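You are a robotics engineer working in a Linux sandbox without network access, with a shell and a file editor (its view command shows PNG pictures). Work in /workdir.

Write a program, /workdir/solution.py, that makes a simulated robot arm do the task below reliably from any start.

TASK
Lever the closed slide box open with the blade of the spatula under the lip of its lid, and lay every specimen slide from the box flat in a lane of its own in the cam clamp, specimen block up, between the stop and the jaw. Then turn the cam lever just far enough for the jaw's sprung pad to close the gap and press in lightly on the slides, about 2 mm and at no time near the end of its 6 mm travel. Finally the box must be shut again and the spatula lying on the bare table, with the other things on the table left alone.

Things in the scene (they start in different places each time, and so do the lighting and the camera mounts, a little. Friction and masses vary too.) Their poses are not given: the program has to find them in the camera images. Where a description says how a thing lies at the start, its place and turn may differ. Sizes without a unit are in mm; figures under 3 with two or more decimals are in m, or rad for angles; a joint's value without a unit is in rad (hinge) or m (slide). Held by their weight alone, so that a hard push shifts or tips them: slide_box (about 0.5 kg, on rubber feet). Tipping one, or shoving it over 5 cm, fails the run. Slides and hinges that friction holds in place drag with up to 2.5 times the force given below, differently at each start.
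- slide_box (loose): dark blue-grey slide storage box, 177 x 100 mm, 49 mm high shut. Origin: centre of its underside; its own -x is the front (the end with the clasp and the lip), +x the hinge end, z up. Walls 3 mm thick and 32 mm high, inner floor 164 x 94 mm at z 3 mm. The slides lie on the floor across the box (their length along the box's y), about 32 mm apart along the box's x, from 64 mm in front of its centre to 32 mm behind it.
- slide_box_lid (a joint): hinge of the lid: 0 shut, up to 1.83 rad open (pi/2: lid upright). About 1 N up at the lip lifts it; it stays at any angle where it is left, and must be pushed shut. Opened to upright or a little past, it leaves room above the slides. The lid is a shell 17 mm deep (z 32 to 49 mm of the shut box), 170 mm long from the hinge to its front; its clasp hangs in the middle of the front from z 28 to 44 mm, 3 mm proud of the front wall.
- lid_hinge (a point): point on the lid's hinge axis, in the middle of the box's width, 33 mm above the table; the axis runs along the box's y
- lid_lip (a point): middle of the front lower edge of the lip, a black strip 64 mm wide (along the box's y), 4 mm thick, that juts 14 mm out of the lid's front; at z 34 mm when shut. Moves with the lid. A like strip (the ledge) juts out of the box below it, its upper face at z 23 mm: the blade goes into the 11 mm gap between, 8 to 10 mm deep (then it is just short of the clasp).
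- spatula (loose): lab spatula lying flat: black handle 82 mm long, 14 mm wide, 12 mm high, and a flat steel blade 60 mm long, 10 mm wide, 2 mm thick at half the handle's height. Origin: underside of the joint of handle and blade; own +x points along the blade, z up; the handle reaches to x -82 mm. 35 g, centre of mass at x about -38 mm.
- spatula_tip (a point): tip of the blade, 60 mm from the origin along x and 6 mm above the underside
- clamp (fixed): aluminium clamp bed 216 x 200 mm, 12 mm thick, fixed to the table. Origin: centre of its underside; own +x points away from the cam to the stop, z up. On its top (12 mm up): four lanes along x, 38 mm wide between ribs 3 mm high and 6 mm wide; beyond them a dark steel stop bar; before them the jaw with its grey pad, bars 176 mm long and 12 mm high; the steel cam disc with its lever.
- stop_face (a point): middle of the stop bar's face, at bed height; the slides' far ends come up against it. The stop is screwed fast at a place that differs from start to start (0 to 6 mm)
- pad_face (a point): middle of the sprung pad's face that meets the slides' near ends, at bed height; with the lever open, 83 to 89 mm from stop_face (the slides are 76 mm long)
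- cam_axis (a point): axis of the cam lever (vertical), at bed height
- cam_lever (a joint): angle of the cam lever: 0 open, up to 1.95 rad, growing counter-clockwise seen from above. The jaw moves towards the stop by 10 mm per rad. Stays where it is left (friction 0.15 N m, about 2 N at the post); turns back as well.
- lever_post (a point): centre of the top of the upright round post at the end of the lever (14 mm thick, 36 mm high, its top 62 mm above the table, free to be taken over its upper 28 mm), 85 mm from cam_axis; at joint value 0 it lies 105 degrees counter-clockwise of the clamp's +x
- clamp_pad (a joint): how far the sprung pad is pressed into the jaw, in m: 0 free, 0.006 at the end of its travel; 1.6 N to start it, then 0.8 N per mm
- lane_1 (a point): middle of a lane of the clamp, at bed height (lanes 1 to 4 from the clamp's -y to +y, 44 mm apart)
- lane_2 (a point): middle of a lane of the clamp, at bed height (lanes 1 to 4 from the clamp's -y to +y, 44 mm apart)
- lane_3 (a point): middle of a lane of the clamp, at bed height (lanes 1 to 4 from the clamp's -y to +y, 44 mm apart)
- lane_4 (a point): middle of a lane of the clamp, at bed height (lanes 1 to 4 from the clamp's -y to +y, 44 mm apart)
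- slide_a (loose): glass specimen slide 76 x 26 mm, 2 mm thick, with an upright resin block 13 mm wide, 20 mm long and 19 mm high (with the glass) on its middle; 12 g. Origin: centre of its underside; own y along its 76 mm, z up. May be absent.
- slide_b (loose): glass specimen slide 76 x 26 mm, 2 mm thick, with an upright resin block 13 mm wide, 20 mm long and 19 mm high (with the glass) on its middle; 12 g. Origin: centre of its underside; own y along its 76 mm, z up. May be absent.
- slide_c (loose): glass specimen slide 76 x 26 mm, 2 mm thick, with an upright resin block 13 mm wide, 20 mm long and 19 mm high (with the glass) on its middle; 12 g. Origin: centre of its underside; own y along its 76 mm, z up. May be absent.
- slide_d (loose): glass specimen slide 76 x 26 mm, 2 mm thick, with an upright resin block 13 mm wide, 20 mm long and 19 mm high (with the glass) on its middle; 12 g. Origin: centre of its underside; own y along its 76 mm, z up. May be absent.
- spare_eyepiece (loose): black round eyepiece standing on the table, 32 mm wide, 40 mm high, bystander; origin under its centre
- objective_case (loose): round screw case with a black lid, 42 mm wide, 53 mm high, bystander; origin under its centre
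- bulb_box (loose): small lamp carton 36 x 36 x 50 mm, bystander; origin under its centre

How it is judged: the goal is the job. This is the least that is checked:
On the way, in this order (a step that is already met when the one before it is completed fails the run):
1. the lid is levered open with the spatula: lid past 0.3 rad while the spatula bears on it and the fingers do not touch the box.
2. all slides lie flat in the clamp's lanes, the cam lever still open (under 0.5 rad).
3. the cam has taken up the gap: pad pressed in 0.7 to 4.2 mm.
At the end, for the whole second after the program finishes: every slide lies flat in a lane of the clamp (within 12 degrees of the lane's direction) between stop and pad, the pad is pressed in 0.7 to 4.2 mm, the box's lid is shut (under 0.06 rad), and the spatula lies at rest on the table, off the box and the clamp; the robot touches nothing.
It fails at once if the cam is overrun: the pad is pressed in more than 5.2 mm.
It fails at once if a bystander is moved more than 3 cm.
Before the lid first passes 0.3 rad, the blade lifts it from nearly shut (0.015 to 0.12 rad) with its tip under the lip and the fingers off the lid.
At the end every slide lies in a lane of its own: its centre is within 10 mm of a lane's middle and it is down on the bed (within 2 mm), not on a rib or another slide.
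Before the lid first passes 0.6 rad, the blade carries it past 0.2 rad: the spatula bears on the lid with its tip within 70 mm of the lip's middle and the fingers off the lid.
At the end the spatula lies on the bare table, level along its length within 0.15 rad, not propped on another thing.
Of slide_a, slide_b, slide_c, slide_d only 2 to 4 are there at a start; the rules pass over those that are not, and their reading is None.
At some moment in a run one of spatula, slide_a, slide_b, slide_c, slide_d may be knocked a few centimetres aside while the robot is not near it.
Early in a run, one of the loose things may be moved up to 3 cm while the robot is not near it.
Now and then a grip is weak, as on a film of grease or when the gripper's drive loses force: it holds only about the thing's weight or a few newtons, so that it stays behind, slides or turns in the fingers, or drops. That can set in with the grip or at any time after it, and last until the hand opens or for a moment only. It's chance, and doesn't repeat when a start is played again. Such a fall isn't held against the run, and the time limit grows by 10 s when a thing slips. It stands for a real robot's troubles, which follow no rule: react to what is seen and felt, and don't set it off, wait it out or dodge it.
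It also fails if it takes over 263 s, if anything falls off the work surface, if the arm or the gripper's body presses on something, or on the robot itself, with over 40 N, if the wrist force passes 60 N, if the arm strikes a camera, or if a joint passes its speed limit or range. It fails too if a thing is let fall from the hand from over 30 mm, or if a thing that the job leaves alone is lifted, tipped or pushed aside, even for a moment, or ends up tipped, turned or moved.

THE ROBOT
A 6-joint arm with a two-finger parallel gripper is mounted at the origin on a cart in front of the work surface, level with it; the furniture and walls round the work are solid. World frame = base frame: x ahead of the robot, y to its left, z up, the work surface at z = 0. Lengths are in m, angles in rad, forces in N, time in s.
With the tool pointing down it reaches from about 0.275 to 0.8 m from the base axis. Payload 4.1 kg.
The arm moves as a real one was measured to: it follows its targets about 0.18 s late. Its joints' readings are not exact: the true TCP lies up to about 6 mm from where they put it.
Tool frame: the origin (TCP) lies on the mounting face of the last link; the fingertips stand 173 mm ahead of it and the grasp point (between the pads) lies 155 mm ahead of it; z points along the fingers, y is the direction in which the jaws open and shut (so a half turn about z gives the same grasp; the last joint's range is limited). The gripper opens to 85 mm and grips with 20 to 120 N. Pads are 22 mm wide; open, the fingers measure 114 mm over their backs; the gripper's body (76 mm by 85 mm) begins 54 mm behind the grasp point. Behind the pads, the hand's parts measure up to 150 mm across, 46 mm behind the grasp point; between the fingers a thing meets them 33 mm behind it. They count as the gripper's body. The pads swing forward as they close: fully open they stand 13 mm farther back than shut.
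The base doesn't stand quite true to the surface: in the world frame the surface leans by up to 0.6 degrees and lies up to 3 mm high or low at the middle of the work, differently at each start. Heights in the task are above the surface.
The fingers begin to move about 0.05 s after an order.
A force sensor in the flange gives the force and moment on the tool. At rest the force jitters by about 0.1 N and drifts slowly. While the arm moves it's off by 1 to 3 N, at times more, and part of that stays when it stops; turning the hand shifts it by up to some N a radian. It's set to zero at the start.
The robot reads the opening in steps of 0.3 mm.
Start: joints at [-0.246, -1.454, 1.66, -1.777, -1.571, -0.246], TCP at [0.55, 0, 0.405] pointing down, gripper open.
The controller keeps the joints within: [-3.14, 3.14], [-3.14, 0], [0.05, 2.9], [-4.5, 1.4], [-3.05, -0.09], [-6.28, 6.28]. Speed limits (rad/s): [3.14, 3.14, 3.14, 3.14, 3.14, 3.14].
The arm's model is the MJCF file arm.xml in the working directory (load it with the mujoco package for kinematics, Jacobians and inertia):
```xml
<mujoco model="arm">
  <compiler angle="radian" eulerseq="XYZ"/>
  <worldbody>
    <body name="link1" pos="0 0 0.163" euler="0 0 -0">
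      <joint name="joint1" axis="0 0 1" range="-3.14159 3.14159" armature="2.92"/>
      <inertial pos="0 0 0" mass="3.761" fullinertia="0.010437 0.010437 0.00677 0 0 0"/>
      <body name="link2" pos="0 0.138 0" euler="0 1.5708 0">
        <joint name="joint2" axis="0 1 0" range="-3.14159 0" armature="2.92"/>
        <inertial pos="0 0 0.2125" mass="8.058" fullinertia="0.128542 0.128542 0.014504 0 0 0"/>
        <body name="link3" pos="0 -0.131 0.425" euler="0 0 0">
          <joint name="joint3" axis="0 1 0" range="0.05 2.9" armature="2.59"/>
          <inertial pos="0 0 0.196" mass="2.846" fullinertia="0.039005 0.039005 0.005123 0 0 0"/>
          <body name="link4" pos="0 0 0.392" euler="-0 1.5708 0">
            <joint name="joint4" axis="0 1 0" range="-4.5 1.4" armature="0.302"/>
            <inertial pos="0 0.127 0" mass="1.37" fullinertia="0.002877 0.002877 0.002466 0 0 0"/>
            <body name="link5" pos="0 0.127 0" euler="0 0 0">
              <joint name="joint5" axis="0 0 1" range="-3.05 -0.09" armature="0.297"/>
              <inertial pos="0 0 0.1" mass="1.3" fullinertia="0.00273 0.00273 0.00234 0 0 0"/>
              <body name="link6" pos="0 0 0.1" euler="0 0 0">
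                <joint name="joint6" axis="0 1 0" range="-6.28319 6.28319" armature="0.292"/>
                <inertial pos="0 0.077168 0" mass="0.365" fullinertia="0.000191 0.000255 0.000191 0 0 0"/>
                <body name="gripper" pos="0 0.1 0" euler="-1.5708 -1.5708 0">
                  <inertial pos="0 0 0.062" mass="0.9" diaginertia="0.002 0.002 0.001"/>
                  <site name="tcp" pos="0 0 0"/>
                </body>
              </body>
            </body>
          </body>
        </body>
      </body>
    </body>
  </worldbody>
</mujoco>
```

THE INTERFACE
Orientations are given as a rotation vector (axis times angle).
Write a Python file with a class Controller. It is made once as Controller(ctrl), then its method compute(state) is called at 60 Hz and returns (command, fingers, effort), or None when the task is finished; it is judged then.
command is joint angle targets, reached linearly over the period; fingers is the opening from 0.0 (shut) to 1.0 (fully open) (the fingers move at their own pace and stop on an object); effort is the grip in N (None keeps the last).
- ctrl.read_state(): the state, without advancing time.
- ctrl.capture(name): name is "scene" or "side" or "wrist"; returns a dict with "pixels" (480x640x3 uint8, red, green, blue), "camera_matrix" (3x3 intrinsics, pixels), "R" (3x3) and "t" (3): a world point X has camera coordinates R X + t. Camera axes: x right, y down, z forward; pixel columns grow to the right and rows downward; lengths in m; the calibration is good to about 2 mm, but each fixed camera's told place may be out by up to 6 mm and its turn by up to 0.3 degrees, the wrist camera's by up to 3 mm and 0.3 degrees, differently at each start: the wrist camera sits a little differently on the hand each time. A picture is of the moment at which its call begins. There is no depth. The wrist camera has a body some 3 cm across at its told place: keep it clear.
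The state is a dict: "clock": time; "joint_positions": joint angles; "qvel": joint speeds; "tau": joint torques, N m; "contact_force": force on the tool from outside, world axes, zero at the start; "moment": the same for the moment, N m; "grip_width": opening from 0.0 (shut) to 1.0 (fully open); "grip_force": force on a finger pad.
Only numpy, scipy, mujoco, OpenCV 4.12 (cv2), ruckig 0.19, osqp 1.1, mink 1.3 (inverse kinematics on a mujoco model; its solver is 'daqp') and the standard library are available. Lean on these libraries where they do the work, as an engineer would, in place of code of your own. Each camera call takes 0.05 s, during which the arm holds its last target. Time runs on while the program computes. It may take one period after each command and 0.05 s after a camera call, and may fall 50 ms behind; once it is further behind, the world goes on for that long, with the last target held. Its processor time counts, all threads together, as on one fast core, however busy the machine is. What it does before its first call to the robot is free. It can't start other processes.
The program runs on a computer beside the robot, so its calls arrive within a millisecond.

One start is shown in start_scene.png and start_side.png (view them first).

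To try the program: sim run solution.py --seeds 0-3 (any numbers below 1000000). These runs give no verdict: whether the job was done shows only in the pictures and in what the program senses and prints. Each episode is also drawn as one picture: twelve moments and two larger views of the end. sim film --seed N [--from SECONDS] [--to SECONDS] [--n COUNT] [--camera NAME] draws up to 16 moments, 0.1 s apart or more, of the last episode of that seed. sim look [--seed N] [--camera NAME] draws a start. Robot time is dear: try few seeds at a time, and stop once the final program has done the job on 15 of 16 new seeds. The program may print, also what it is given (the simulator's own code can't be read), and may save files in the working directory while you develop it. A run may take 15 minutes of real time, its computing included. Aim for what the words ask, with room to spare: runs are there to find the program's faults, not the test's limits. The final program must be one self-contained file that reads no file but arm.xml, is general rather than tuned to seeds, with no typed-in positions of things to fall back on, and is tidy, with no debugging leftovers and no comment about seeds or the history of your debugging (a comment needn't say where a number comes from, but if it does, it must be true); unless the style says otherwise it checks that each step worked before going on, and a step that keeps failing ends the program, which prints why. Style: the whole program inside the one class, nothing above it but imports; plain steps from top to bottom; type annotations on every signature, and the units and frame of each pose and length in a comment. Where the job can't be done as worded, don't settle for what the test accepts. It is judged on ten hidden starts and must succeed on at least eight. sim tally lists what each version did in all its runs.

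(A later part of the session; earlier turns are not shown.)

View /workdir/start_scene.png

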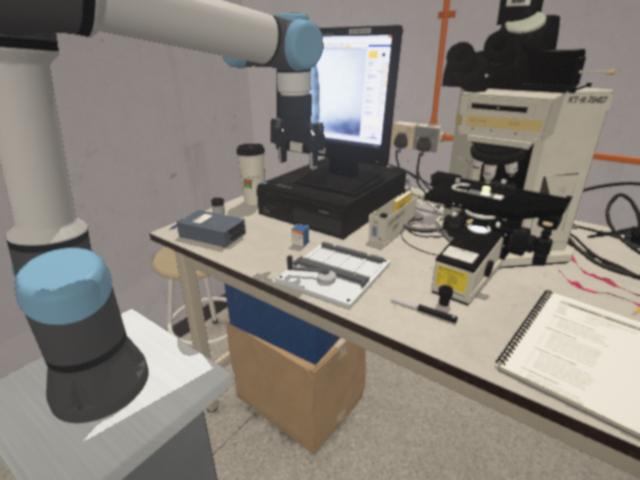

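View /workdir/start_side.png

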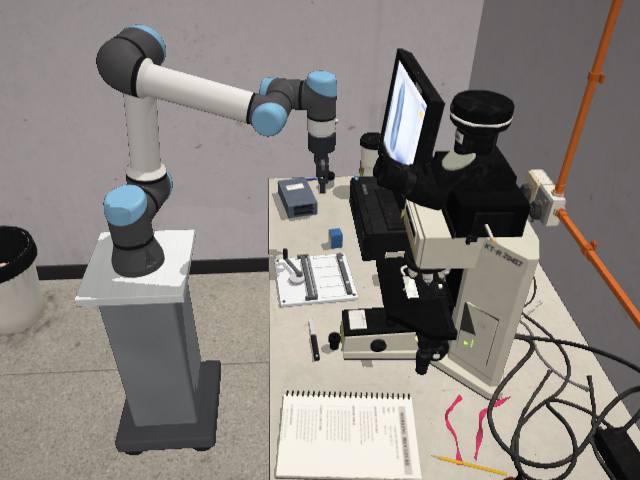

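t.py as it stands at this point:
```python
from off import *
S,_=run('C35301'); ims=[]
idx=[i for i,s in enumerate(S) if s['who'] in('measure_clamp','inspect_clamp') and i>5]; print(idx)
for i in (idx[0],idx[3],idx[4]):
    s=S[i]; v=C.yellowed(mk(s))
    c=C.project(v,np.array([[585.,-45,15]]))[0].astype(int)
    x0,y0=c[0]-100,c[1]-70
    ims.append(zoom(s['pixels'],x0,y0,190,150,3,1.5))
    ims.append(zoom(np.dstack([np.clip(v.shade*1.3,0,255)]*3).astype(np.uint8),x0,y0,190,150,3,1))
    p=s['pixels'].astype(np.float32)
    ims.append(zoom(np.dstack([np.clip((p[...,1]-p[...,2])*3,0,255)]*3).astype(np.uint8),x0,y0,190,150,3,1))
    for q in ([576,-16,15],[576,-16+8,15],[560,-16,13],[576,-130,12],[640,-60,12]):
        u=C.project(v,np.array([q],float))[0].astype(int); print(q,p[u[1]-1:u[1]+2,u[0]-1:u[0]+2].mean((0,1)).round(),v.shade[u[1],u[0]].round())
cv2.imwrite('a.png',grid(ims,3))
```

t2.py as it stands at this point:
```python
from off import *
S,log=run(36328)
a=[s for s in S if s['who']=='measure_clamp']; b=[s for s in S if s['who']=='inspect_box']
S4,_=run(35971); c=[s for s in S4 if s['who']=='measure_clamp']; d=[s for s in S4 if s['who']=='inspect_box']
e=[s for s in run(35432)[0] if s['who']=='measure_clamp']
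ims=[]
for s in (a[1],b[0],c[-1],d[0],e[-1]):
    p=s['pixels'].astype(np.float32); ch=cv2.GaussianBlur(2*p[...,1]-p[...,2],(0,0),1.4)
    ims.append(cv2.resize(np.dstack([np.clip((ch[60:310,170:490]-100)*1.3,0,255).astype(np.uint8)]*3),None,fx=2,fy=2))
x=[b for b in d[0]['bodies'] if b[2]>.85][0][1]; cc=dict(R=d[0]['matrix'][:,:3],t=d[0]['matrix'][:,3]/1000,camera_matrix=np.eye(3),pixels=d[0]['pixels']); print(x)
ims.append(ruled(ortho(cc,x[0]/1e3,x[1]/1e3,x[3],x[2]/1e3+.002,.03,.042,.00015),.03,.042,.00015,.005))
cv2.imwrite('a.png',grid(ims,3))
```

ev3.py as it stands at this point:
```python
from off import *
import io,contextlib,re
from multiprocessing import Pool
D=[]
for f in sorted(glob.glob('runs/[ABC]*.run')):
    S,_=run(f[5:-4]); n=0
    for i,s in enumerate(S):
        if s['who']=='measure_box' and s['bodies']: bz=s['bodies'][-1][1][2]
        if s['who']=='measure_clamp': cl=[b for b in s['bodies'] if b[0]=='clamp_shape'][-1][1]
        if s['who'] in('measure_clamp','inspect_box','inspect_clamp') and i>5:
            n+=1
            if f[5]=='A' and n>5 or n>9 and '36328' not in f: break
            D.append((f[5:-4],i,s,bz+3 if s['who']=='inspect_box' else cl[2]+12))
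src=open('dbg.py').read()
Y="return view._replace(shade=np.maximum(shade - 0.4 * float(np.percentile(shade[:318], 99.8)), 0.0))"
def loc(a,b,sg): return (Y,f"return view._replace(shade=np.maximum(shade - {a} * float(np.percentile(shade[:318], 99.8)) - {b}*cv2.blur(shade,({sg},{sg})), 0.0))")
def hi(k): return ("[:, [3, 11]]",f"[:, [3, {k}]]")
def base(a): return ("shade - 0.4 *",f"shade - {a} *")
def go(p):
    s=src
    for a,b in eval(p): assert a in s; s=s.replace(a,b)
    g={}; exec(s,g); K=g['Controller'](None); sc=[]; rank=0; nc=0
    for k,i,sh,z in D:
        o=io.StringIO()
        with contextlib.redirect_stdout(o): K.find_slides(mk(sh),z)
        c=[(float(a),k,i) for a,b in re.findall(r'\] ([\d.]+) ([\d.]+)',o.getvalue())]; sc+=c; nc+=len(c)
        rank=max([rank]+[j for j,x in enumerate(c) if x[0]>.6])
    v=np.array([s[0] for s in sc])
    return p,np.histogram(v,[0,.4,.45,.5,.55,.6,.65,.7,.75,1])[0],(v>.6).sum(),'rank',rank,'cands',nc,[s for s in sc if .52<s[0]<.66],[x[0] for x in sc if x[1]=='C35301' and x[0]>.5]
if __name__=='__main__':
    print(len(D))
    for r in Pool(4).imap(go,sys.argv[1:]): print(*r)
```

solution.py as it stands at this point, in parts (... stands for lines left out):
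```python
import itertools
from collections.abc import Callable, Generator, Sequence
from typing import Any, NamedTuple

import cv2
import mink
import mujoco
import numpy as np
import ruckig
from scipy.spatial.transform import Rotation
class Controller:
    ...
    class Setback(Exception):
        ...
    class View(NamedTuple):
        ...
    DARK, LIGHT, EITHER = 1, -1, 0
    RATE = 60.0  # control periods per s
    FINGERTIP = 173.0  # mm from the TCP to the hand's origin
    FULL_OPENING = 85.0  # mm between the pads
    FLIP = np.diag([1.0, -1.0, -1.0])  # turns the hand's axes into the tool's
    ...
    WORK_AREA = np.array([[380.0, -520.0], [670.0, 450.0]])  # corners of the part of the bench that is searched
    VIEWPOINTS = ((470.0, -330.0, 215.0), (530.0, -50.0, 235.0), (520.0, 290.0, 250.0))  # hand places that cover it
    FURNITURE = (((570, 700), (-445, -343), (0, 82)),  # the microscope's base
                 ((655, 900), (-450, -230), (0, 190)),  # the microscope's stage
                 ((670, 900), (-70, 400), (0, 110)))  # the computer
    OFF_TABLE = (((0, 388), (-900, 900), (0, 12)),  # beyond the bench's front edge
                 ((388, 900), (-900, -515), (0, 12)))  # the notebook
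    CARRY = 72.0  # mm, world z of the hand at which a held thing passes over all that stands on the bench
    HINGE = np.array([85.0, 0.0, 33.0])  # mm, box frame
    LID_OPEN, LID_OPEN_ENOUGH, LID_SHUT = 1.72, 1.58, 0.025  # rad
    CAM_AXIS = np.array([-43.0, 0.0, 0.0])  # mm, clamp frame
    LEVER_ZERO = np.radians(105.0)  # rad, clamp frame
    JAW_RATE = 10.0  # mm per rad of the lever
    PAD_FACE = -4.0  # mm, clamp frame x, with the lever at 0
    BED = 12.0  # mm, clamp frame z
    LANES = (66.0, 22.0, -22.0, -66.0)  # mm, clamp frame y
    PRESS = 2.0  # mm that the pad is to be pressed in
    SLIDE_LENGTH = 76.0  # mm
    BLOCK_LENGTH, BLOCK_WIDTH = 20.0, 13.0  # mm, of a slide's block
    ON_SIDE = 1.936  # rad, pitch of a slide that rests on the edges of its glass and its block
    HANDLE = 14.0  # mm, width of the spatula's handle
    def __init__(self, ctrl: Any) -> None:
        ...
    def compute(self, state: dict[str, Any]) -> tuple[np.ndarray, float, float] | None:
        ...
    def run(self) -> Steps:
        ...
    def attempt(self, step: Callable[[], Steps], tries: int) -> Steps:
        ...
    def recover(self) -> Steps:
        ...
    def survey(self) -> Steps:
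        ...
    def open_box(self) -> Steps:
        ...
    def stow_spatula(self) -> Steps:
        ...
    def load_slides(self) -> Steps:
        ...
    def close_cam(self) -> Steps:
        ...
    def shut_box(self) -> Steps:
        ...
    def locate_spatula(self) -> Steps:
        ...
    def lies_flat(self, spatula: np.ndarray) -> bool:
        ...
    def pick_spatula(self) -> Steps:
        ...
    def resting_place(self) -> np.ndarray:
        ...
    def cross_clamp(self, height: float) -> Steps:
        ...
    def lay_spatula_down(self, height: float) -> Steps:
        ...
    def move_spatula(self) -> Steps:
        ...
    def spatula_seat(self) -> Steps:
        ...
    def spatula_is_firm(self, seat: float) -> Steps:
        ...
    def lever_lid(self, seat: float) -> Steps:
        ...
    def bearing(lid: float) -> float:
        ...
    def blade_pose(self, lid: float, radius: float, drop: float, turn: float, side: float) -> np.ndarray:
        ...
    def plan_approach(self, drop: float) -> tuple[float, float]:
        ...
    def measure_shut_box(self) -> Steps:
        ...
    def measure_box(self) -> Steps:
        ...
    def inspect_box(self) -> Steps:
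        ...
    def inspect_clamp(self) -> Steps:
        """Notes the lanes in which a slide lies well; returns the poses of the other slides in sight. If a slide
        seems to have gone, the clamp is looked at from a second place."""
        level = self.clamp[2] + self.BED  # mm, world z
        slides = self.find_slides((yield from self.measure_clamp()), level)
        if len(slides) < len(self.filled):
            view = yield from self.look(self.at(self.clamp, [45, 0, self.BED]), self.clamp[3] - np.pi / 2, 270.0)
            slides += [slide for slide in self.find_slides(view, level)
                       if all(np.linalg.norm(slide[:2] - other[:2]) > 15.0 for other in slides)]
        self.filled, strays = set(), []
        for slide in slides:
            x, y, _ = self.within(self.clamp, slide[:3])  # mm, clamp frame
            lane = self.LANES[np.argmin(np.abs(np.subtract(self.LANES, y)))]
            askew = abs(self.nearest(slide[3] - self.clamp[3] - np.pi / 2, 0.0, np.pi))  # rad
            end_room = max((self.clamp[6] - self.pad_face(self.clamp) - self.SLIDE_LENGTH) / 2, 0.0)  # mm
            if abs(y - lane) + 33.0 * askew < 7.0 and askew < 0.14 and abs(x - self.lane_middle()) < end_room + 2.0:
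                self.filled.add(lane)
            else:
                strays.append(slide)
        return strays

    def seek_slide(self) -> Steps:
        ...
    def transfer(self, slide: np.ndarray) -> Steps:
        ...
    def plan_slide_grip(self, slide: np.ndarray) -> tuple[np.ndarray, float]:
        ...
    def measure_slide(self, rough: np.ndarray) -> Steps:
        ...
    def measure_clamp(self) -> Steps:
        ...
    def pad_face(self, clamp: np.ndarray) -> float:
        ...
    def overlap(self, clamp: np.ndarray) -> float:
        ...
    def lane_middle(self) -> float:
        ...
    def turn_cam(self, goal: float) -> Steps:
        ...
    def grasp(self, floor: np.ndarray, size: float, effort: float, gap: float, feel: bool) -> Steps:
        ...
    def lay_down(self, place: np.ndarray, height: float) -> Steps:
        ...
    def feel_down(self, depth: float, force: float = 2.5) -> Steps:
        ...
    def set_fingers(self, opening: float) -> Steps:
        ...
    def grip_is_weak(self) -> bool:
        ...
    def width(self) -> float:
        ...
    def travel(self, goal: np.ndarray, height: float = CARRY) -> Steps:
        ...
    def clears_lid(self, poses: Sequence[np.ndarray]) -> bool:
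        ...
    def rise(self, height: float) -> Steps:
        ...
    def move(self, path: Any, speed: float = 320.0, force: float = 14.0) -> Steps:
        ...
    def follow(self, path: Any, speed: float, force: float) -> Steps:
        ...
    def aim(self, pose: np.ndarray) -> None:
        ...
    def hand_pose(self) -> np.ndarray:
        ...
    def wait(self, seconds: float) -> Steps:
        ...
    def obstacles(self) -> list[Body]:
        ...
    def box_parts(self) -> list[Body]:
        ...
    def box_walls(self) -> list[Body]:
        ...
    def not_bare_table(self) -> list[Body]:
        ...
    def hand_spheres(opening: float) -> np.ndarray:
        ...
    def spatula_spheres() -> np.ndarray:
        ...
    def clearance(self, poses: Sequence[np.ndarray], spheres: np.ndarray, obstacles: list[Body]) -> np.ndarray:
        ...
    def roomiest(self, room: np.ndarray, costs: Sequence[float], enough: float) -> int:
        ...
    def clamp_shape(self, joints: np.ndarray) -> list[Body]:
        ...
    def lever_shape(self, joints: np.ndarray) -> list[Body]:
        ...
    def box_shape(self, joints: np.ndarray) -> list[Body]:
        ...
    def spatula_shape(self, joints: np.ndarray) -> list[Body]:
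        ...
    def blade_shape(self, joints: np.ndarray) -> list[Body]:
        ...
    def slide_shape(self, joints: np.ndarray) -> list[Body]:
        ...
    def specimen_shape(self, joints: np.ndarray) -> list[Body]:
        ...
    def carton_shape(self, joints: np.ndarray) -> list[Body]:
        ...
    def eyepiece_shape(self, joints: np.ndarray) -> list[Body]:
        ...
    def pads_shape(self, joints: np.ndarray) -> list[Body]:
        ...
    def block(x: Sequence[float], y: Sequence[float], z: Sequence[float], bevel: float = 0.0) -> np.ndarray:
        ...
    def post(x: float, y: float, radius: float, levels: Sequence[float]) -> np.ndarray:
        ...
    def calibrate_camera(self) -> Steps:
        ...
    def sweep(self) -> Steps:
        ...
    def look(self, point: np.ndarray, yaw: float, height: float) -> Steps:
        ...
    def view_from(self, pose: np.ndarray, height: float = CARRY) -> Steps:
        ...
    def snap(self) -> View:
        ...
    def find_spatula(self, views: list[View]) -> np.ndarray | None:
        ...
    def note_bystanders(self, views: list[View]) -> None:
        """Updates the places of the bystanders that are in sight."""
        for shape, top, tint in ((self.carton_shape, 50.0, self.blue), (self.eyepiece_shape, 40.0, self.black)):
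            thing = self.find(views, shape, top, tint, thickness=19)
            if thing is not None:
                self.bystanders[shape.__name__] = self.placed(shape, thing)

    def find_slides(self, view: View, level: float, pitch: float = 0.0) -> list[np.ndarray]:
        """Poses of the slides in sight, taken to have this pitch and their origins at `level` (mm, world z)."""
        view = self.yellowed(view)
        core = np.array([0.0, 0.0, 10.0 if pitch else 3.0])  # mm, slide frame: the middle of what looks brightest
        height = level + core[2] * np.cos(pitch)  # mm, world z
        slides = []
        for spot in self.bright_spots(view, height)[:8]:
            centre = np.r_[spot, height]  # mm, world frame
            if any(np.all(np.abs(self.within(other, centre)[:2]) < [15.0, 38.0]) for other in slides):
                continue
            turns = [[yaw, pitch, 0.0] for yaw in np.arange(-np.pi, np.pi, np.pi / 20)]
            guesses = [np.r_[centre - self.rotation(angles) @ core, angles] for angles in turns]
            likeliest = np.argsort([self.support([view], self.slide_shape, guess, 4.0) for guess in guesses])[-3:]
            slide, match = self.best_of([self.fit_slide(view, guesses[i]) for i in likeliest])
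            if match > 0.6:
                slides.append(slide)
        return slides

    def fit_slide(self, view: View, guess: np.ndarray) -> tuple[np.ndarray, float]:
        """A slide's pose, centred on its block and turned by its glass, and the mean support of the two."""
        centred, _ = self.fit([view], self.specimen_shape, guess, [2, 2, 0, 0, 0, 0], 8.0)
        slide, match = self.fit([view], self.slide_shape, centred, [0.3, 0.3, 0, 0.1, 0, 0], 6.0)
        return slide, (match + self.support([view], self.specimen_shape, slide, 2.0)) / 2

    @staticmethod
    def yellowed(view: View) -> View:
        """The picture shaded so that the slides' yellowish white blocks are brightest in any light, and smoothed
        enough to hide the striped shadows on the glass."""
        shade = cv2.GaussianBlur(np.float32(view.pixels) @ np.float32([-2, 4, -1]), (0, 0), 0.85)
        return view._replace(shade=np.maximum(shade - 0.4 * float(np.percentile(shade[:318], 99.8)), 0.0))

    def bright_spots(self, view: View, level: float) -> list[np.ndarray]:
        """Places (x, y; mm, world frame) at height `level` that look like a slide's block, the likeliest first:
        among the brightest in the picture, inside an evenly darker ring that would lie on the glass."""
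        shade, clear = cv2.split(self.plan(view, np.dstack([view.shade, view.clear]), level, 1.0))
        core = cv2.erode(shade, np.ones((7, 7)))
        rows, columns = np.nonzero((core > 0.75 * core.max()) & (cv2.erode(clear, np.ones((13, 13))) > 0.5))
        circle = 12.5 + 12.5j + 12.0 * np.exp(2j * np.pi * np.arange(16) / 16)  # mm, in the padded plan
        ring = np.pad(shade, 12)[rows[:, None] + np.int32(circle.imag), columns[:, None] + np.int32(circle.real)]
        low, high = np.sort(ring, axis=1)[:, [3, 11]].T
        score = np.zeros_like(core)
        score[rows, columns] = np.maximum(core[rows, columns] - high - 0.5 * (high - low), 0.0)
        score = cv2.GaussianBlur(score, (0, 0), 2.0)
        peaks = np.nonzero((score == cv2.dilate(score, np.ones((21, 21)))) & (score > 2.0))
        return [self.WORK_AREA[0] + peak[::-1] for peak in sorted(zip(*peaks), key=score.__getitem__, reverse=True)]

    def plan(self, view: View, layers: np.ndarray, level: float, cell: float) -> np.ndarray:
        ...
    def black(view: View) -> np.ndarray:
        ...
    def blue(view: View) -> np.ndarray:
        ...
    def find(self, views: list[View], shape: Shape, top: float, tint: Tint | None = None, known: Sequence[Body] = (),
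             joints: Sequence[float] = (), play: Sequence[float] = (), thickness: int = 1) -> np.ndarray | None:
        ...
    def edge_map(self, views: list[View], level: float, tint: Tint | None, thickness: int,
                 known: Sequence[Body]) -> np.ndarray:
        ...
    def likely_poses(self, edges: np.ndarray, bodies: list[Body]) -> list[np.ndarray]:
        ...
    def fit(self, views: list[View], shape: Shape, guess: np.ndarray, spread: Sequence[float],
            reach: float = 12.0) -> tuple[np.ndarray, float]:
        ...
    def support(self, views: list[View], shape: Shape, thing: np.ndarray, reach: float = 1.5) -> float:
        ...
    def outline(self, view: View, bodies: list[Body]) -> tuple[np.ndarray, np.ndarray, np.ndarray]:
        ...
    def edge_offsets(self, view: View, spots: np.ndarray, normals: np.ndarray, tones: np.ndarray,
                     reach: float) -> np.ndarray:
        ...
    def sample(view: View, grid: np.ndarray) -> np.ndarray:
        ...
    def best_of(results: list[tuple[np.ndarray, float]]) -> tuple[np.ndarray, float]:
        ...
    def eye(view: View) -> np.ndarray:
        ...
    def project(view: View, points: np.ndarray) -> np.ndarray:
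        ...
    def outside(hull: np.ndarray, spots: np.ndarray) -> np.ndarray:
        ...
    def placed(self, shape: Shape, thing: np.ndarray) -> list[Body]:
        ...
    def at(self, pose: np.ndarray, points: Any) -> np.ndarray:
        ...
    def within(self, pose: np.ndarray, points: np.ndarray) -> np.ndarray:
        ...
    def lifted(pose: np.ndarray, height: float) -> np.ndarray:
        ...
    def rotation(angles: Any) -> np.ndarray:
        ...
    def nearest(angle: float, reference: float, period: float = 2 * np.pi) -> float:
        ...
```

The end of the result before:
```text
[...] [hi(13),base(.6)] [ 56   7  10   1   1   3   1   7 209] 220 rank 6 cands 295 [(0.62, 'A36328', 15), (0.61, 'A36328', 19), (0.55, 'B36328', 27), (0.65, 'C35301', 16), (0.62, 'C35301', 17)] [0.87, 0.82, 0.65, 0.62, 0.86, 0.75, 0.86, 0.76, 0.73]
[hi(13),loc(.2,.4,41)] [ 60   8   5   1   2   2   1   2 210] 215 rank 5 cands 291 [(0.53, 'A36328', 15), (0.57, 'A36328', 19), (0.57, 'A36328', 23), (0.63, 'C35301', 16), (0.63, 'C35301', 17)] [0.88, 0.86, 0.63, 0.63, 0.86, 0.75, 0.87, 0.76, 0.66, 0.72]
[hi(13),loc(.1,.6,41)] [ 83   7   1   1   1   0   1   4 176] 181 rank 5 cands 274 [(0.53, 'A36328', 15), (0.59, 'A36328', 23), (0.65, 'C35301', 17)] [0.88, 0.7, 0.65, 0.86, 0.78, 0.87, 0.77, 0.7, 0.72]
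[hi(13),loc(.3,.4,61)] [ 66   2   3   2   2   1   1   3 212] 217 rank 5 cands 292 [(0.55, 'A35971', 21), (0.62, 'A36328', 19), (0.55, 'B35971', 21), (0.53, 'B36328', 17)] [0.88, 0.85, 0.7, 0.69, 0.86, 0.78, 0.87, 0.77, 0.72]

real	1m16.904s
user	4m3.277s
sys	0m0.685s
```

```bash
cd /workdir && python - <<'E'
for f in ('solution.py','dbg.py'):
    s=open(f).read()
    def rep(a,b,n=1):
        global s
        assert s.count(a)==n,(s.count(a),a)
        s=s.replace(a,b)
    rep('''    def find_slides(self, view: View, level: float, pitch: float = 0.0) -> list[np.ndarray]:
        """Poses of the slides in sight, taken to have this pitch and their origins at `level` (mm, world z)."""
''','''    def find_slides(self, view: View, level: float, pitch: float = 0.0,
                    likely: Sequence[np.ndarray] = ()) -> list[np.ndarray]:
        """Poses of the slides in sight, taken to have this pitch and their origins at `level` (mm, world z). The
        `likely` places (x, y; mm, world frame) are examined even if nothing stands out there."""
''')
    rep("for spot in self.bright_spots(view, height)[:8]:","for spot in [*likely, *self.bright_spots(view, height)[:10]]:")
    rep('''        level = self.clamp[2] + self.BED  # mm, world z
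        slides = self.find_slides((yield from self.measure_clamp()), level)
''','''        view = yield from self.measure_clamp()
        level = self.clamp[2] + self.BED  # mm, world z
        lanes = [self.at(self.clamp, [self.lane_middle(), y, self.BED])[:2] for y in self.LANES]  # mm, world frame
        slides = self.find_slides(view, level, likely=lanes)
''')
    rep("for slide in self.find_slides(view, level)\n","for slide in self.find_slides(view, level, likely=lanes)\n")
    open(f,'w').write(s)
s=open('ev3.py').read()
s=s.replace("else cl[2]+12))","else cl[2]+12,[] if s['who']=='inspect_box' else [C.at(cl,[(-4+10*cl[7]-cl[8]+cl[6])/2,y,12])[:2] for y in C.LANES]))")
s=s.replace("for k,i,sh,z in D","for k,i,sh,z,L in D").replace("find_slides(mk(sh),z)","find_slides(mk(sh),z,0.,L)")
open('ev3.py','w').write(s)
E
time python ev3.py "[]" "[hi(12)]" "[loc(.3,.4,61)]" "[hi(12),loc(.3,.4,61)]" "[base(.55)]" "[hi(12),base(.55)]" "[hi(12),loc(.35,.3,61)]" "[hi(12),loc(.3,.4,91)]"
```

```text
131
[] [336  22  16   3   4   2   2   4 216] 223 rank 11 cands 605 [(0.6, 'B35971', 22), (0.54, 'C35301', 16), (0.54, 'C35301', 16), (0.56, 'C35301', 17), (0.56, 'C35301', 17), (0.61, 'C35301', 21), (0.55, 'C35301', 22), (0.55, 'C35301', 22), (0.53, 'C35995', 16)] [0.88, 0.86, 0.54, 0.54, 0.56, 0.56, 0.86, 0.7, 0.86, 0.61, 0.69, 0.55, 0.66, 0.55]
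[hi(12)] [229  18  11   3   4   1   2   4 216] 223 rank 7 cands 488 [(0.53, 'B35971', 15), (0.54, 'C35301', 16), (0.54, 'C35301', 16), (0.56, 'C35301', 17), (0.56, 'C35301', 17), (0.61, 'C35301', 21), (0.55, 'C35301', 22), (0.55, 'C35301', 22)] [0.88, 0.86, 0.54, 0.54, 0.56, 0.56, 0.86, 0.7, 0.86, 0.61, 0.69, 0.55, 0.66, 0.55]
[loc(.3,.4,61)] [388  12  11   2   2   0   3   4 219] 226 rank 11 cands 641 [(0.54, 'A35432', 15), (0.55, 'A35971', 21), (0.55, 'B35971', 21)] [0.88, 0.84, 0.7, 0.69, 0.86, 0.78, 0.87, 0.7, 0.76, 0.52, 0.69, 0.73]
[hi(12),loc(.3,.4,61)] [289   7   8   2   2   0   2   4 219] 225 rank 11 cands 533 [(0.54, 'A35432', 15), (0.55, 'A35971', 21), (0.55, 'B35971', 21)] [0.88, 0.85, 0.7, 0.69, 0.86, 0.78, 0.87, 0.7, 0.76, 0.52, 0.69, 0.72]
[base(.55)] [344  16   6   3   0   4   2   4 218] 227 rank 13 cands 597 [(0.54, 'A35971', 19), (0.54, 'B35971', 17), (0.54, 'B35971', 19), (0.65, 'B35971', 22), (0.6, 'C35301', 16), (0.61, 'C35301', 16), (0.62, 'C35301', 17), (0.64, 'C35301', 22)] [0.88, 0.84, 0.6, 0.61, 0.62, 0.86, 0.74, 0.87, 0.67, 0.75, 0.64, 0.71]
[hi(12),base(.55)] [257   5   7   3   0   4   1   4 218] 226 rank 12 cands 499 [(0.54, 'A35971', 19), (0.54, 'B35971', 17), (0.54, 'B35971', 19), (0.6, 'C35301', 16), (0.61, 'C35301', 16), (0.62, 'C35301', 17), (0.64, 'C35301', 22)] [0.88, 0.84, 0.6, 0.61, 0.62, 0.86, 0.74, 0.87, 0.67, 0.75, 0.64, 0.71]
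[hi(12),loc(.35,.3,61)] [280  11   6   4   2   0   3   4 219] 226 rank 10 cands 529 [(0.53, 'A35432', 15), (0.53, 'A35971', 15), (0.55, 'A35971', 21), (0.54, 'B35971', 15), (0.55, 'B35971', 17), (0.65, 'C35301', 17)] [0.88, 0.85, 0.67, 0.65, 0.87, 0.76, 0.86, 0.7, 0.77, 0.52, 0.68, 0.73]
[hi(12),loc(.3,.4,91)] [278   9   7   3   1   0   3   4 216] 223 rank 10 cands 521 [(0.55, 'A35971', 21), (0.54, 'A36328', 19), (0.54, 'A36328', 23)] [0.88, 0.85, 0.69, 0.68, 0.86, 0.77, 0.87, 0.7, 0.76, 0.69, 0.73]

real	2m0.314s
user	7m34.309s
sys	0m0.638s
```

```bash
cd /workdir && python - <<'E'
for f in ('solution.py','dbg.py'):
    s=open(f).read()
    i=s.index('        """The picture shaded so that'); j=s.index("    def bright_spots")
    s=s[:i]+'''        """The picture shaded so that the slides' yellowish white blocks are brightest in any light, smoothed against
        the striped shadows on the glass, and with most of the background's level taken off."""
        shade = cv2.GaussianBlur(np.float32(view.pixels) @ np.float32([-2, 4, -1]), (0, 0), 0.85)
        background = 0.3 * float(np.percentile(shade[:318], 99.8)) + 0.4 * cv2.blur(shade, (61, 61))
        return view._replace(shade=np.maximum(shade - background, 0.0))

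'''+s[j:]
    open(f,'w').write(s)
E
cat > t.py <<'E'
from ev3 import *
g={}; exec(src,g); K=g['Controller'](None)
def one(a):
    (k,i,sh,z,L),gain=a; sh=dict(sh); sh['pixels']=np.clip(sh['pixels']*np.array(gain),0,255).astype(np.uint8)
    o=io.StringIO()
    with contextlib.redirect_stdout(o): K.find_slides(mk(sh),z,0.,L)
    c=[(float(a),p) for p,a,b in re.findall(r'#cand \[(.*?)\] ([\d.]+) ([\d.]+)',o.getvalue())]
    return k,i,c[:len(L)],c[len(L):]
if __name__=='__main__':
  for gain in ([1,1,1],[1.07,1.07,1.07],[.6,.6,.6],[1.05,1,.88],[.9,1,1.08]):
    R=Pool(4).map(one,[(d,gain) for d in D if gain==[1,1,1] or d[0] in('B36328','C35301','B35971')])
    ln=np.array([c[0] for r in R for c in r[2]]); ot=np.array([c[0] for r in R for c in r[3]]); b=[0,.3,.35,.4,.45,.5,.55,.6,.65,.7,1]
    print(gain,'lanes',np.histogram(ln,b)[0],'others',np.histogram(ot,b)[0],[(r[0],r[1],c) for r in R for c in r[3] if .52<c[0]<.65][:6])
  S,_=run('E35950'); S2,_=run('D35950')
  for v in [mk(S[i]) for i in (31,32,33,55,56,57,61,67)]+[mk(S2[i]) for i in (29,30)]:
    with contextlib.redirect_stdout(io.StringIO()): r=K.find_slides(v,16.,1.936)
    print([round(K.fit_slide(K.yellowed(v),x)[1],2) for x in r],end='')
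E
python t.py
```

```text
[1, 1, 1] lanes [131   2   1   0   3   1   0   0   2 116] others [189  45  20  12   8   1   2   0   1 107] [('A35432', 15, (0.54, '506.326  227.7027   8.2538  -1.7574')), ('A35971', 21, (0.55, '563.3785  15.5815   6.6874  -1.42  ')), ('B35971', 21, (0.55, '563.5027  15.5666   6.6824  -1.4203'))]
[1.07, 1.07, 1.07] lanes [32  0  1  1  1  1  0  0  2 34] others [48 17  2  4  2  1  0  0  0 24] [('B35971', 15, (0.54, '564.6684  15.6246   6.6824  -1.4203'))]
[0.6, 0.6, 0.6] lanes [34  0  0  1  0  1  0  1  3 32] others [48  6  3  4  0  0  0  0  0 23] []
[1.05, 1, 0.88] lanes [33  1  0  0  2  1  0  0  1 34] others [50  8  4  4  3  1  0  0  0 24] [('B35971', 15, (0.54, '564.668   15.6072   6.6824  -1.4215'))]
[0.9, 1, 1.08] lanes [33  1  0  0  1  1  0  0  3 33] others [45 10  3  4  2  0  1  0  0 23] [('B35971', 21, (0.55, '563.3826  15.6273   6.6824  -1.4186'))]
[0.73][0.75][0.76][0.72][0.76][0.71][0.75][0.75][0.75][0.73]
```

```bash
cd /workdir && cat > t2.py <<'E'
from t import *
if __name__=='__main__':
    R=Pool(4).map(one,[(d,[1,1,1]) for d in D]); ims=[]
    for d,r in zip(D,R):
        if any(.42<c[0]<.62 for c in r[2]) or r[:2]==('A35432',15): print(r)
    for d,r in zip(D,R):
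        for c in r[2]+r[3]:
            if (c in r[2] and .42<c[0]<.62) or (r[:2]==('A35432',15) and .5<c[0]<.62):
                x=np.r_[[float(a) for a in c[1].split()],0,0]; v=K.yellowed(mk(d[2])); p=K.project(v,x[None,:3])[0].astype(int); x0,y0=np.clip(p-[80,80],0,[480,260])
                im2=zoom(np.dstack([np.clip(v.shade*2,0,255)]*3).astype(np.uint8),x0,y0,160,160,3,1)
                for b,_ in K.placed(K.slide_shape,x): cv2.polylines(im2,[cv2.convexHull(np.int32((K.project(v,b)-[x0,y0]+.5)*3))],1,(0,255,0))
                ims+=[zoom(d[2]['pixels'],x0,y0,160,160,3,1.3),im2]
    cv2.imwrite('a.png',grid(ims,4))
E
python t2.py
```

View /workdir/a.png

```text
('A35432', 15, [], [(0.32, '450.1469 445.2849   8.2538   0.1474'), (0.85, '504.2044 331.1009   8.2538   1.3105'), (0.87, '486.1489 267.9701   8.2538   1.3253'), (0.54, '506.326  227.7027   8.2538  -1.7574'), (0.8, '479.9213 237.6603   8.2538   1.3413'), (0.29, '434.6601 210.2463   8.2538  -1.5726')])
('A36328', 22, [(0.49, '565.5273 -31.3076  12.5054  -1.7092'), (0.1, '570.4071 -76.3495  12.5054   0.7771'), (0.16, ' 571.7321 -119.7278   12.5054    2.1856'), (0.14, ' 574.0977 -164.7085   12.5054    1.2401')], [(0.31, '493.772  -84.0245  12.5054   0.7934'), (0.29, ' 606.3597 -110.0541   12.5054    0.7956'), (0.81, '561.491  -26.6493  12.5054   1.6215')])
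('C35301', 19, [(0.47, '578.4711 -16.3975  11.2262   1.4453'), (0.08, '578.8234 -58.5535  11.2262  -2.6806'), (0.04, ' 578.1028 -102.5234   11.2262   -2.0471'), (0.06, ' 577.4689 -146.4517   11.2262   -1.094 ')], [(0.21, ' 641.3112 -112.2022   11.2262    0.3191'), (0.18, '642.2283 -55.6991  11.2262  -2.8218'), (0.27, ' 640.4583 -152.5997   11.2262    0.2881'), (0.2, '641.5905 -94.3826  11.2262  -0.3169'), (0.78, '575.9593 -16.1101  11.2262   1.5332'), (0.33, '504.5211 -57.1399  11.2262   2.1894')])
('C35301', 21, [(0.47, '577.0383 -15.043   11.27    -2.0547'), (0.7, '579.2008 -58.6688  11.27     1.5605'), (0.07, ' 577.999  -102.4763   11.27      2.5419'), (0.05, ' 577.2979 -146.5507   11.27     -1.1102')], [(0.22, ' 641.3962 -112.1623   11.27      0.3102'), (0.3, ' 640.3568 -154.477    11.27      0.3146'), (0.22, '641.9782 -55.0598  11.27    -2.3607'), (0.24, '641.3947 -94.6398  11.27     0.2878'), (0.18, '642.1998 -21.6482  11.27    -2.5148'), (0.36, '505.2752 -54.5649  11.27     0.4495'), (0.76, '576.0259 -16.137   11.27     1.5369')])
('C35301', 22, [(0.52, '577.8864 -14.8345  11.27    -2.1973'), (0.69, '579.4476 -58.9753  11.27     1.5627'), (0.08, ' 578.0914 -102.5077   11.27      2.8305'), (0.06, ' 577.1422 -146.5466   11.27      0.4684')], [(0.22, ' 640.5338 -113.7867   11.27      0.2966'), (0.26, ' 639.7747 -157.5599   11.27      0.3167'), (0.22, '640.8473 -62.9445  11.27    -2.6529'), (0.23, '641.3461 -98.7549  11.27     0.3251'), (0.22, '641.9483 -19.096   11.27    -2.8151'), (0.23, '641.0687 -45.218   11.27    -2.6742'), (0.28, '506.4625 -52.7652  11.27     0.4409'), (0.73, '576.0617 -16.6147  11.27     1.5386'), (0.21, '440.5176   0.3229  11.27     1.2613')])
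```

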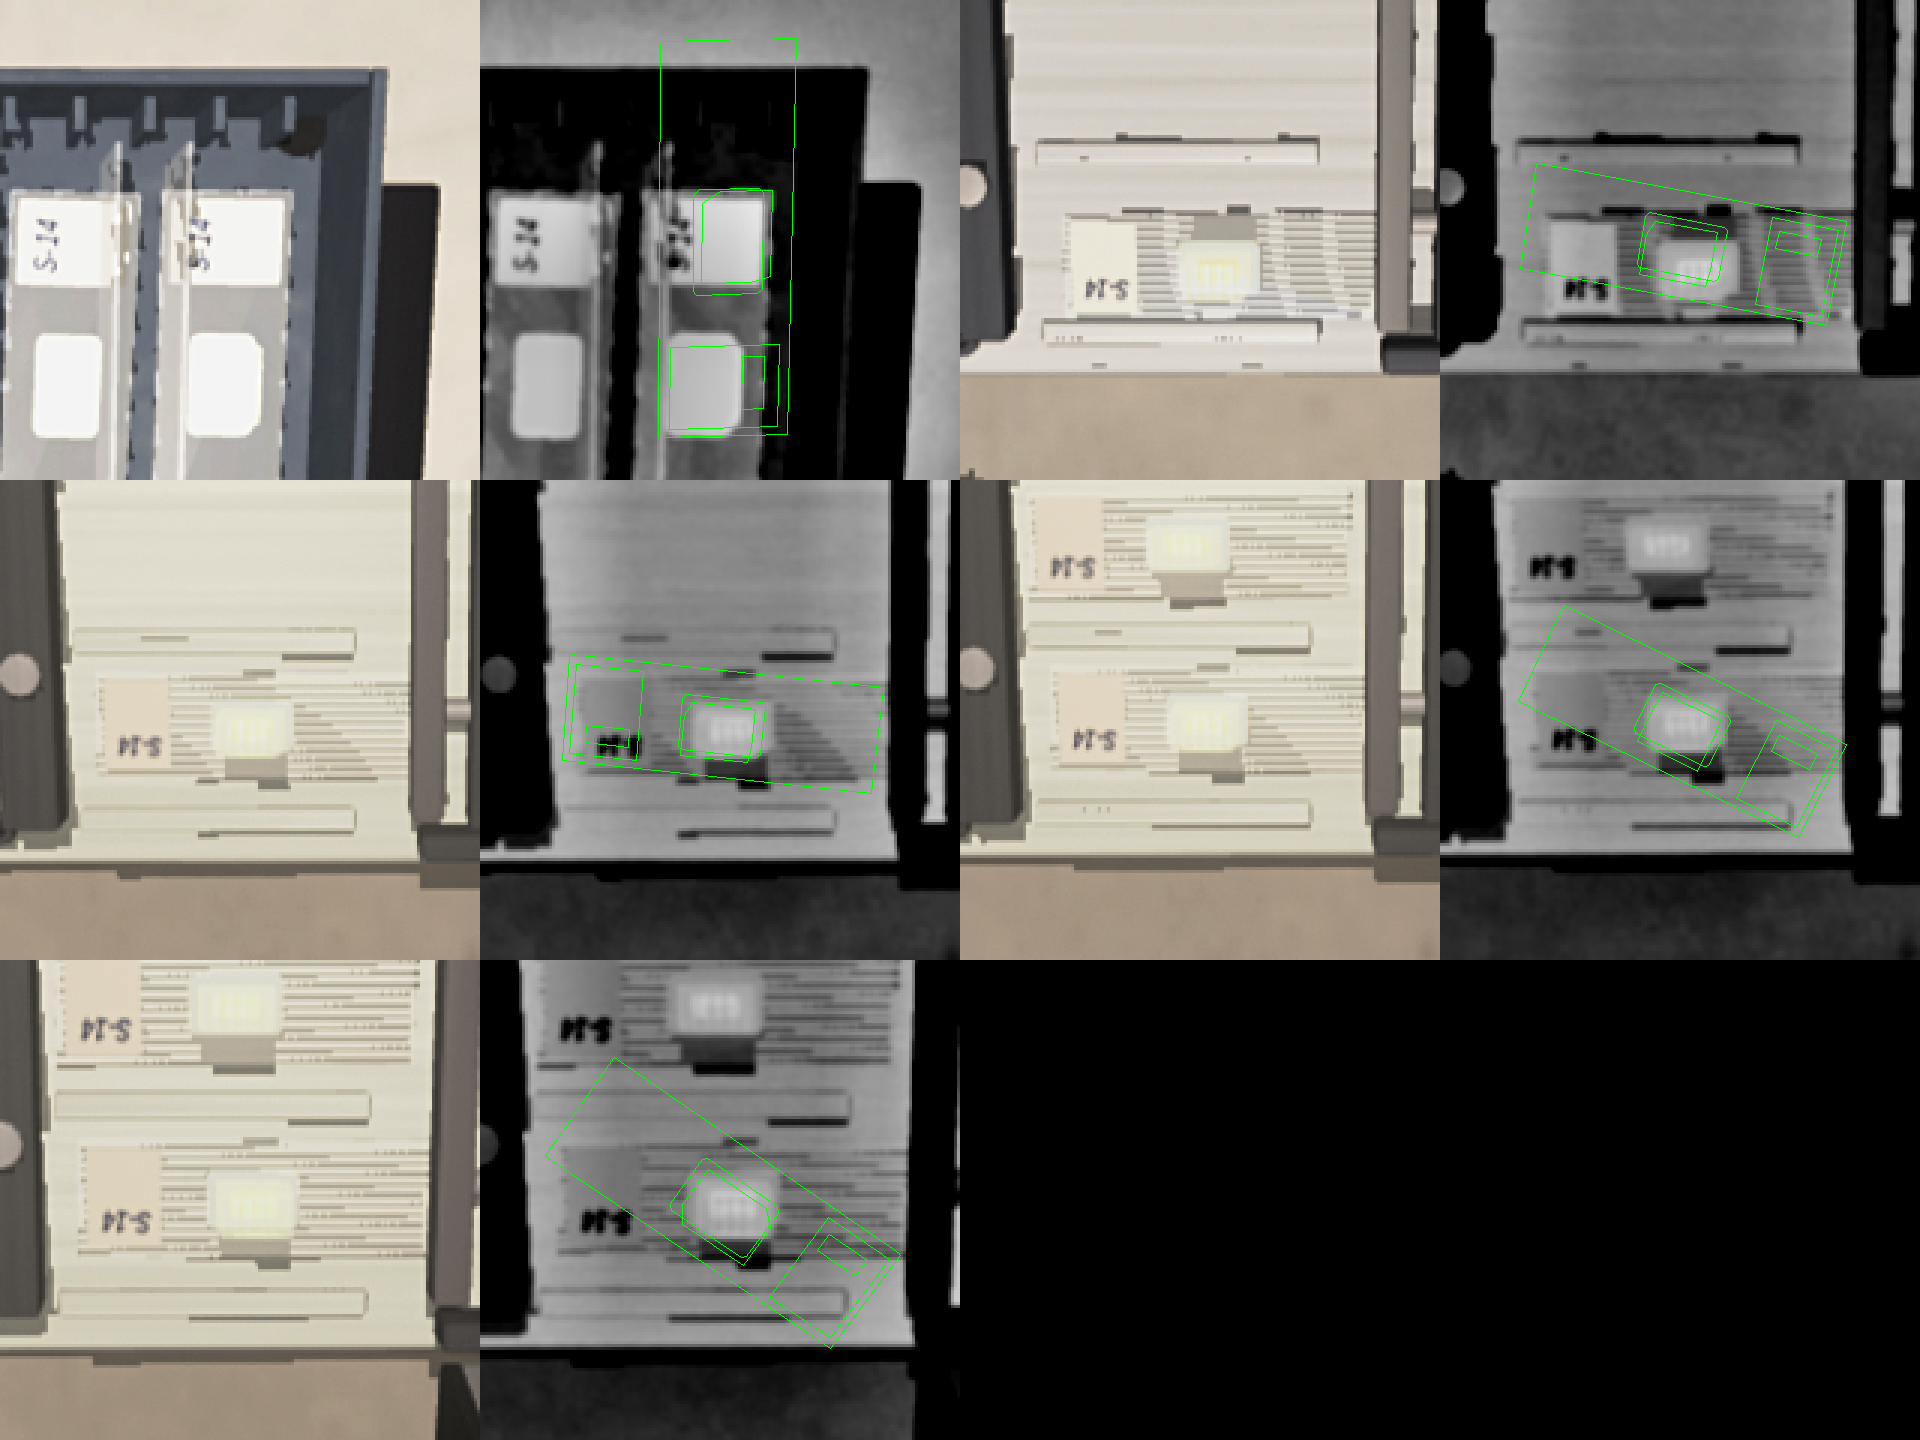

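```bash
cd /workdir && python - <<'E'
import re
for f in ('solution.py','dbg.py'):
    s=open(f).read()
    def rep(a,b,n=1):
        global s
        assert s.count(a)==n,(s.count(a),a)
        s=s.replace(a,b)
    i=s.index('        slides = []\n        for spot in [*likely'); j=s.index("    def fit_slide")
    new='''        results, slides = [], []
        for spot in self.bright_spots(view, height, likely):
            centre = np.r_[spot, height]  # mm, world frame
            if any(match > 0.7 and self.covers(slide, centre) for slide, match in results):
                continue
            turns = [[yaw, pitch, 0.0] for yaw in np.arange(-np.pi, np.pi, np.pi / 20)]
            guesses = [np.r_[centre - self.rotation(angles) @ core, angles] for angles in turns]
            likeliest = np.argsort([self.support([view], self.slide_shape, guess, 4.0) for guess in guesses])[-3:]
            results.append(self.best_of([self.fit_slide(view, guesses[i]) for i in likeliest]))
            print("#cand", results[-1][0][:4], round(results[-1][1], 2), 0)
        for slide, match in sorted(results, key=operator.itemgetter(1), reverse=True):
            if match > 0.6 and not any(self.covers(other, slide[:3]) for other in slides):
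                slides.append(slide)
        return slides

    def covers(self, slide: np.ndarray, point: np.ndarray) -> bool:
        """Whether a point (mm, world frame) lies over the glass of a slide in this pose."""
        return bool(np.all(np.abs(self.within(slide, point)[:2]) < [15.0, 38.0]))

'''
    if f=='solution.py': new=re.sub(r'\n *print\("#[^\n]*','',new)
    s=s[:i]+new+s[j:]
    rep("import itertools\n","import itertools\nimport operator\n")
    rep('''    def bright_spots(self, view: View, level: float) -> list[np.ndarray]:
        """Places (x, y; mm, world frame) at height `level` that look like a slide's block, the likeliest first:
        among the brightest in the picture, inside an evenly darker ring that would lie on the glass."""
''','''    def bright_spots(self, view: View, level: float, likely: Sequence[np.ndarray]) -> list[np.ndarray]:
        """Places (x, y; mm, world frame) at height `level` that may be a slide's block: the brightest near each
        `likely` place, then the best of those that are bright inside an evenly darker ring, which would be glass."""
''')
    rep('''        return [self.WORK_AREA[0] + peak[::-1] for peak in sorted(zip(*peaks), key=score.__getitem__, reverse=True)]
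''','''        cells = sorted(zip(*peaks), key=score.__getitem__, reverse=True)[:10]  # (row, column)
        glow = cv2.blur(shade, (11, 11))
        for place in likely:
            x, y = np.int32(place - self.WORK_AREA[0])
            cells.insert(0, max(itertools.product(range(y - 6, y + 7), range(x - 6, x + 7)), key=glow.__getitem__))
        return [self.WORK_AREA[0] + cell[::-1] for cell in cells]
''')
    open(f,'w').write(s)
E
awk 'length>120' solution.py; python t.py; python ev3.py "[]"
```

```text
[1, 1, 1] lanes [119   8   3   3   0   0   0   1   2 120] others [189  45  20  12   8   1   2   0   3 105] [('A35432', 15, (0.54, '506.326  227.7027   8.2538  -1.7574')), ('A35971', 21, (0.55, '563.3785  15.5815   6.6874  -1.42  ')), ('B35971', 21, (0.55, '563.5027  15.5666   6.6824  -1.4203'))]
[1.07, 1.07, 1.07] lanes [29  0  3  2  0  0  0  2  1 35] others [48 17  2  4  2  1  0  0  2 24] [('B35971', 15, (0.54, '564.6684  15.6246   6.6824  -1.4203'))]
[0.6, 0.6, 0.6] lanes [30  2  0  2  0  0  0  1  4 33] others [48  6  3  4  0  0  0  1  3 22] [('C35301', 16, (0.61, '579.4897 -15.0744  11.2927   1.5662'))]
[1.05, 1, 0.88] lanes [29  0  4  1  0  0  0  1  0 37] others [50  8  4  4  3  1  0  0  1 23] [('B35971', 15, (0.54, '564.668   15.6072   6.6824  -1.4215'))]
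[0.9, 1, 1.08] lanes [30  1  2  1  0  0  0  4  1 33] others [45 10  3  4  1  0  1  0  3 26] [('B35971', 21, (0.55, '563.3826  15.6273   6.6824  -1.4186'))]
[0.73][0.75][0.76][0.72][0.76][0.71][0.75][0.75][0.75][0.73]131
[] [384  15   8   1   2   1   5   5 220] 231 rank 12 cands 641 [(0.54, 'A35432', 15), (0.55, 'A35971', 21), (0.55, 'B35971', 21), (0.61, 'C35301', 17)] [0.88, 0.84, 0.7, 0.7, 0.61, 0.69, 0.86, 0.78, 0.87, 0.7, 0.76, 0.69, 0.69, 0.73, 0.69]
```

```bash
cd /workdir && sed -i 's/if match > 0.6 and not any/if match > 0.56 and not any/' solution.py dbg.py && md5sum solution.py && sim run solution.py --seeds 206 2>&1 | cut -c1-170
```

```text
facb64ff55fbf6703cede9a126b4dcc7  solution.py
seed 206: ran (112.1 s, 7.95 s of it while the program computed)
  peaks (forces smoothed over 0.04 s; joint_speed as a share of its limit): {'wrist_N': 9.13, 'joint_speed': 0.58}
  printed:
    Done: 2 slides clamped, pad pressed in 1.8 mm, lid at 0.000 rad, spatula on the table
seed 206 drawn, picture: /workdir/pics/film_72_206.png
1 run
```

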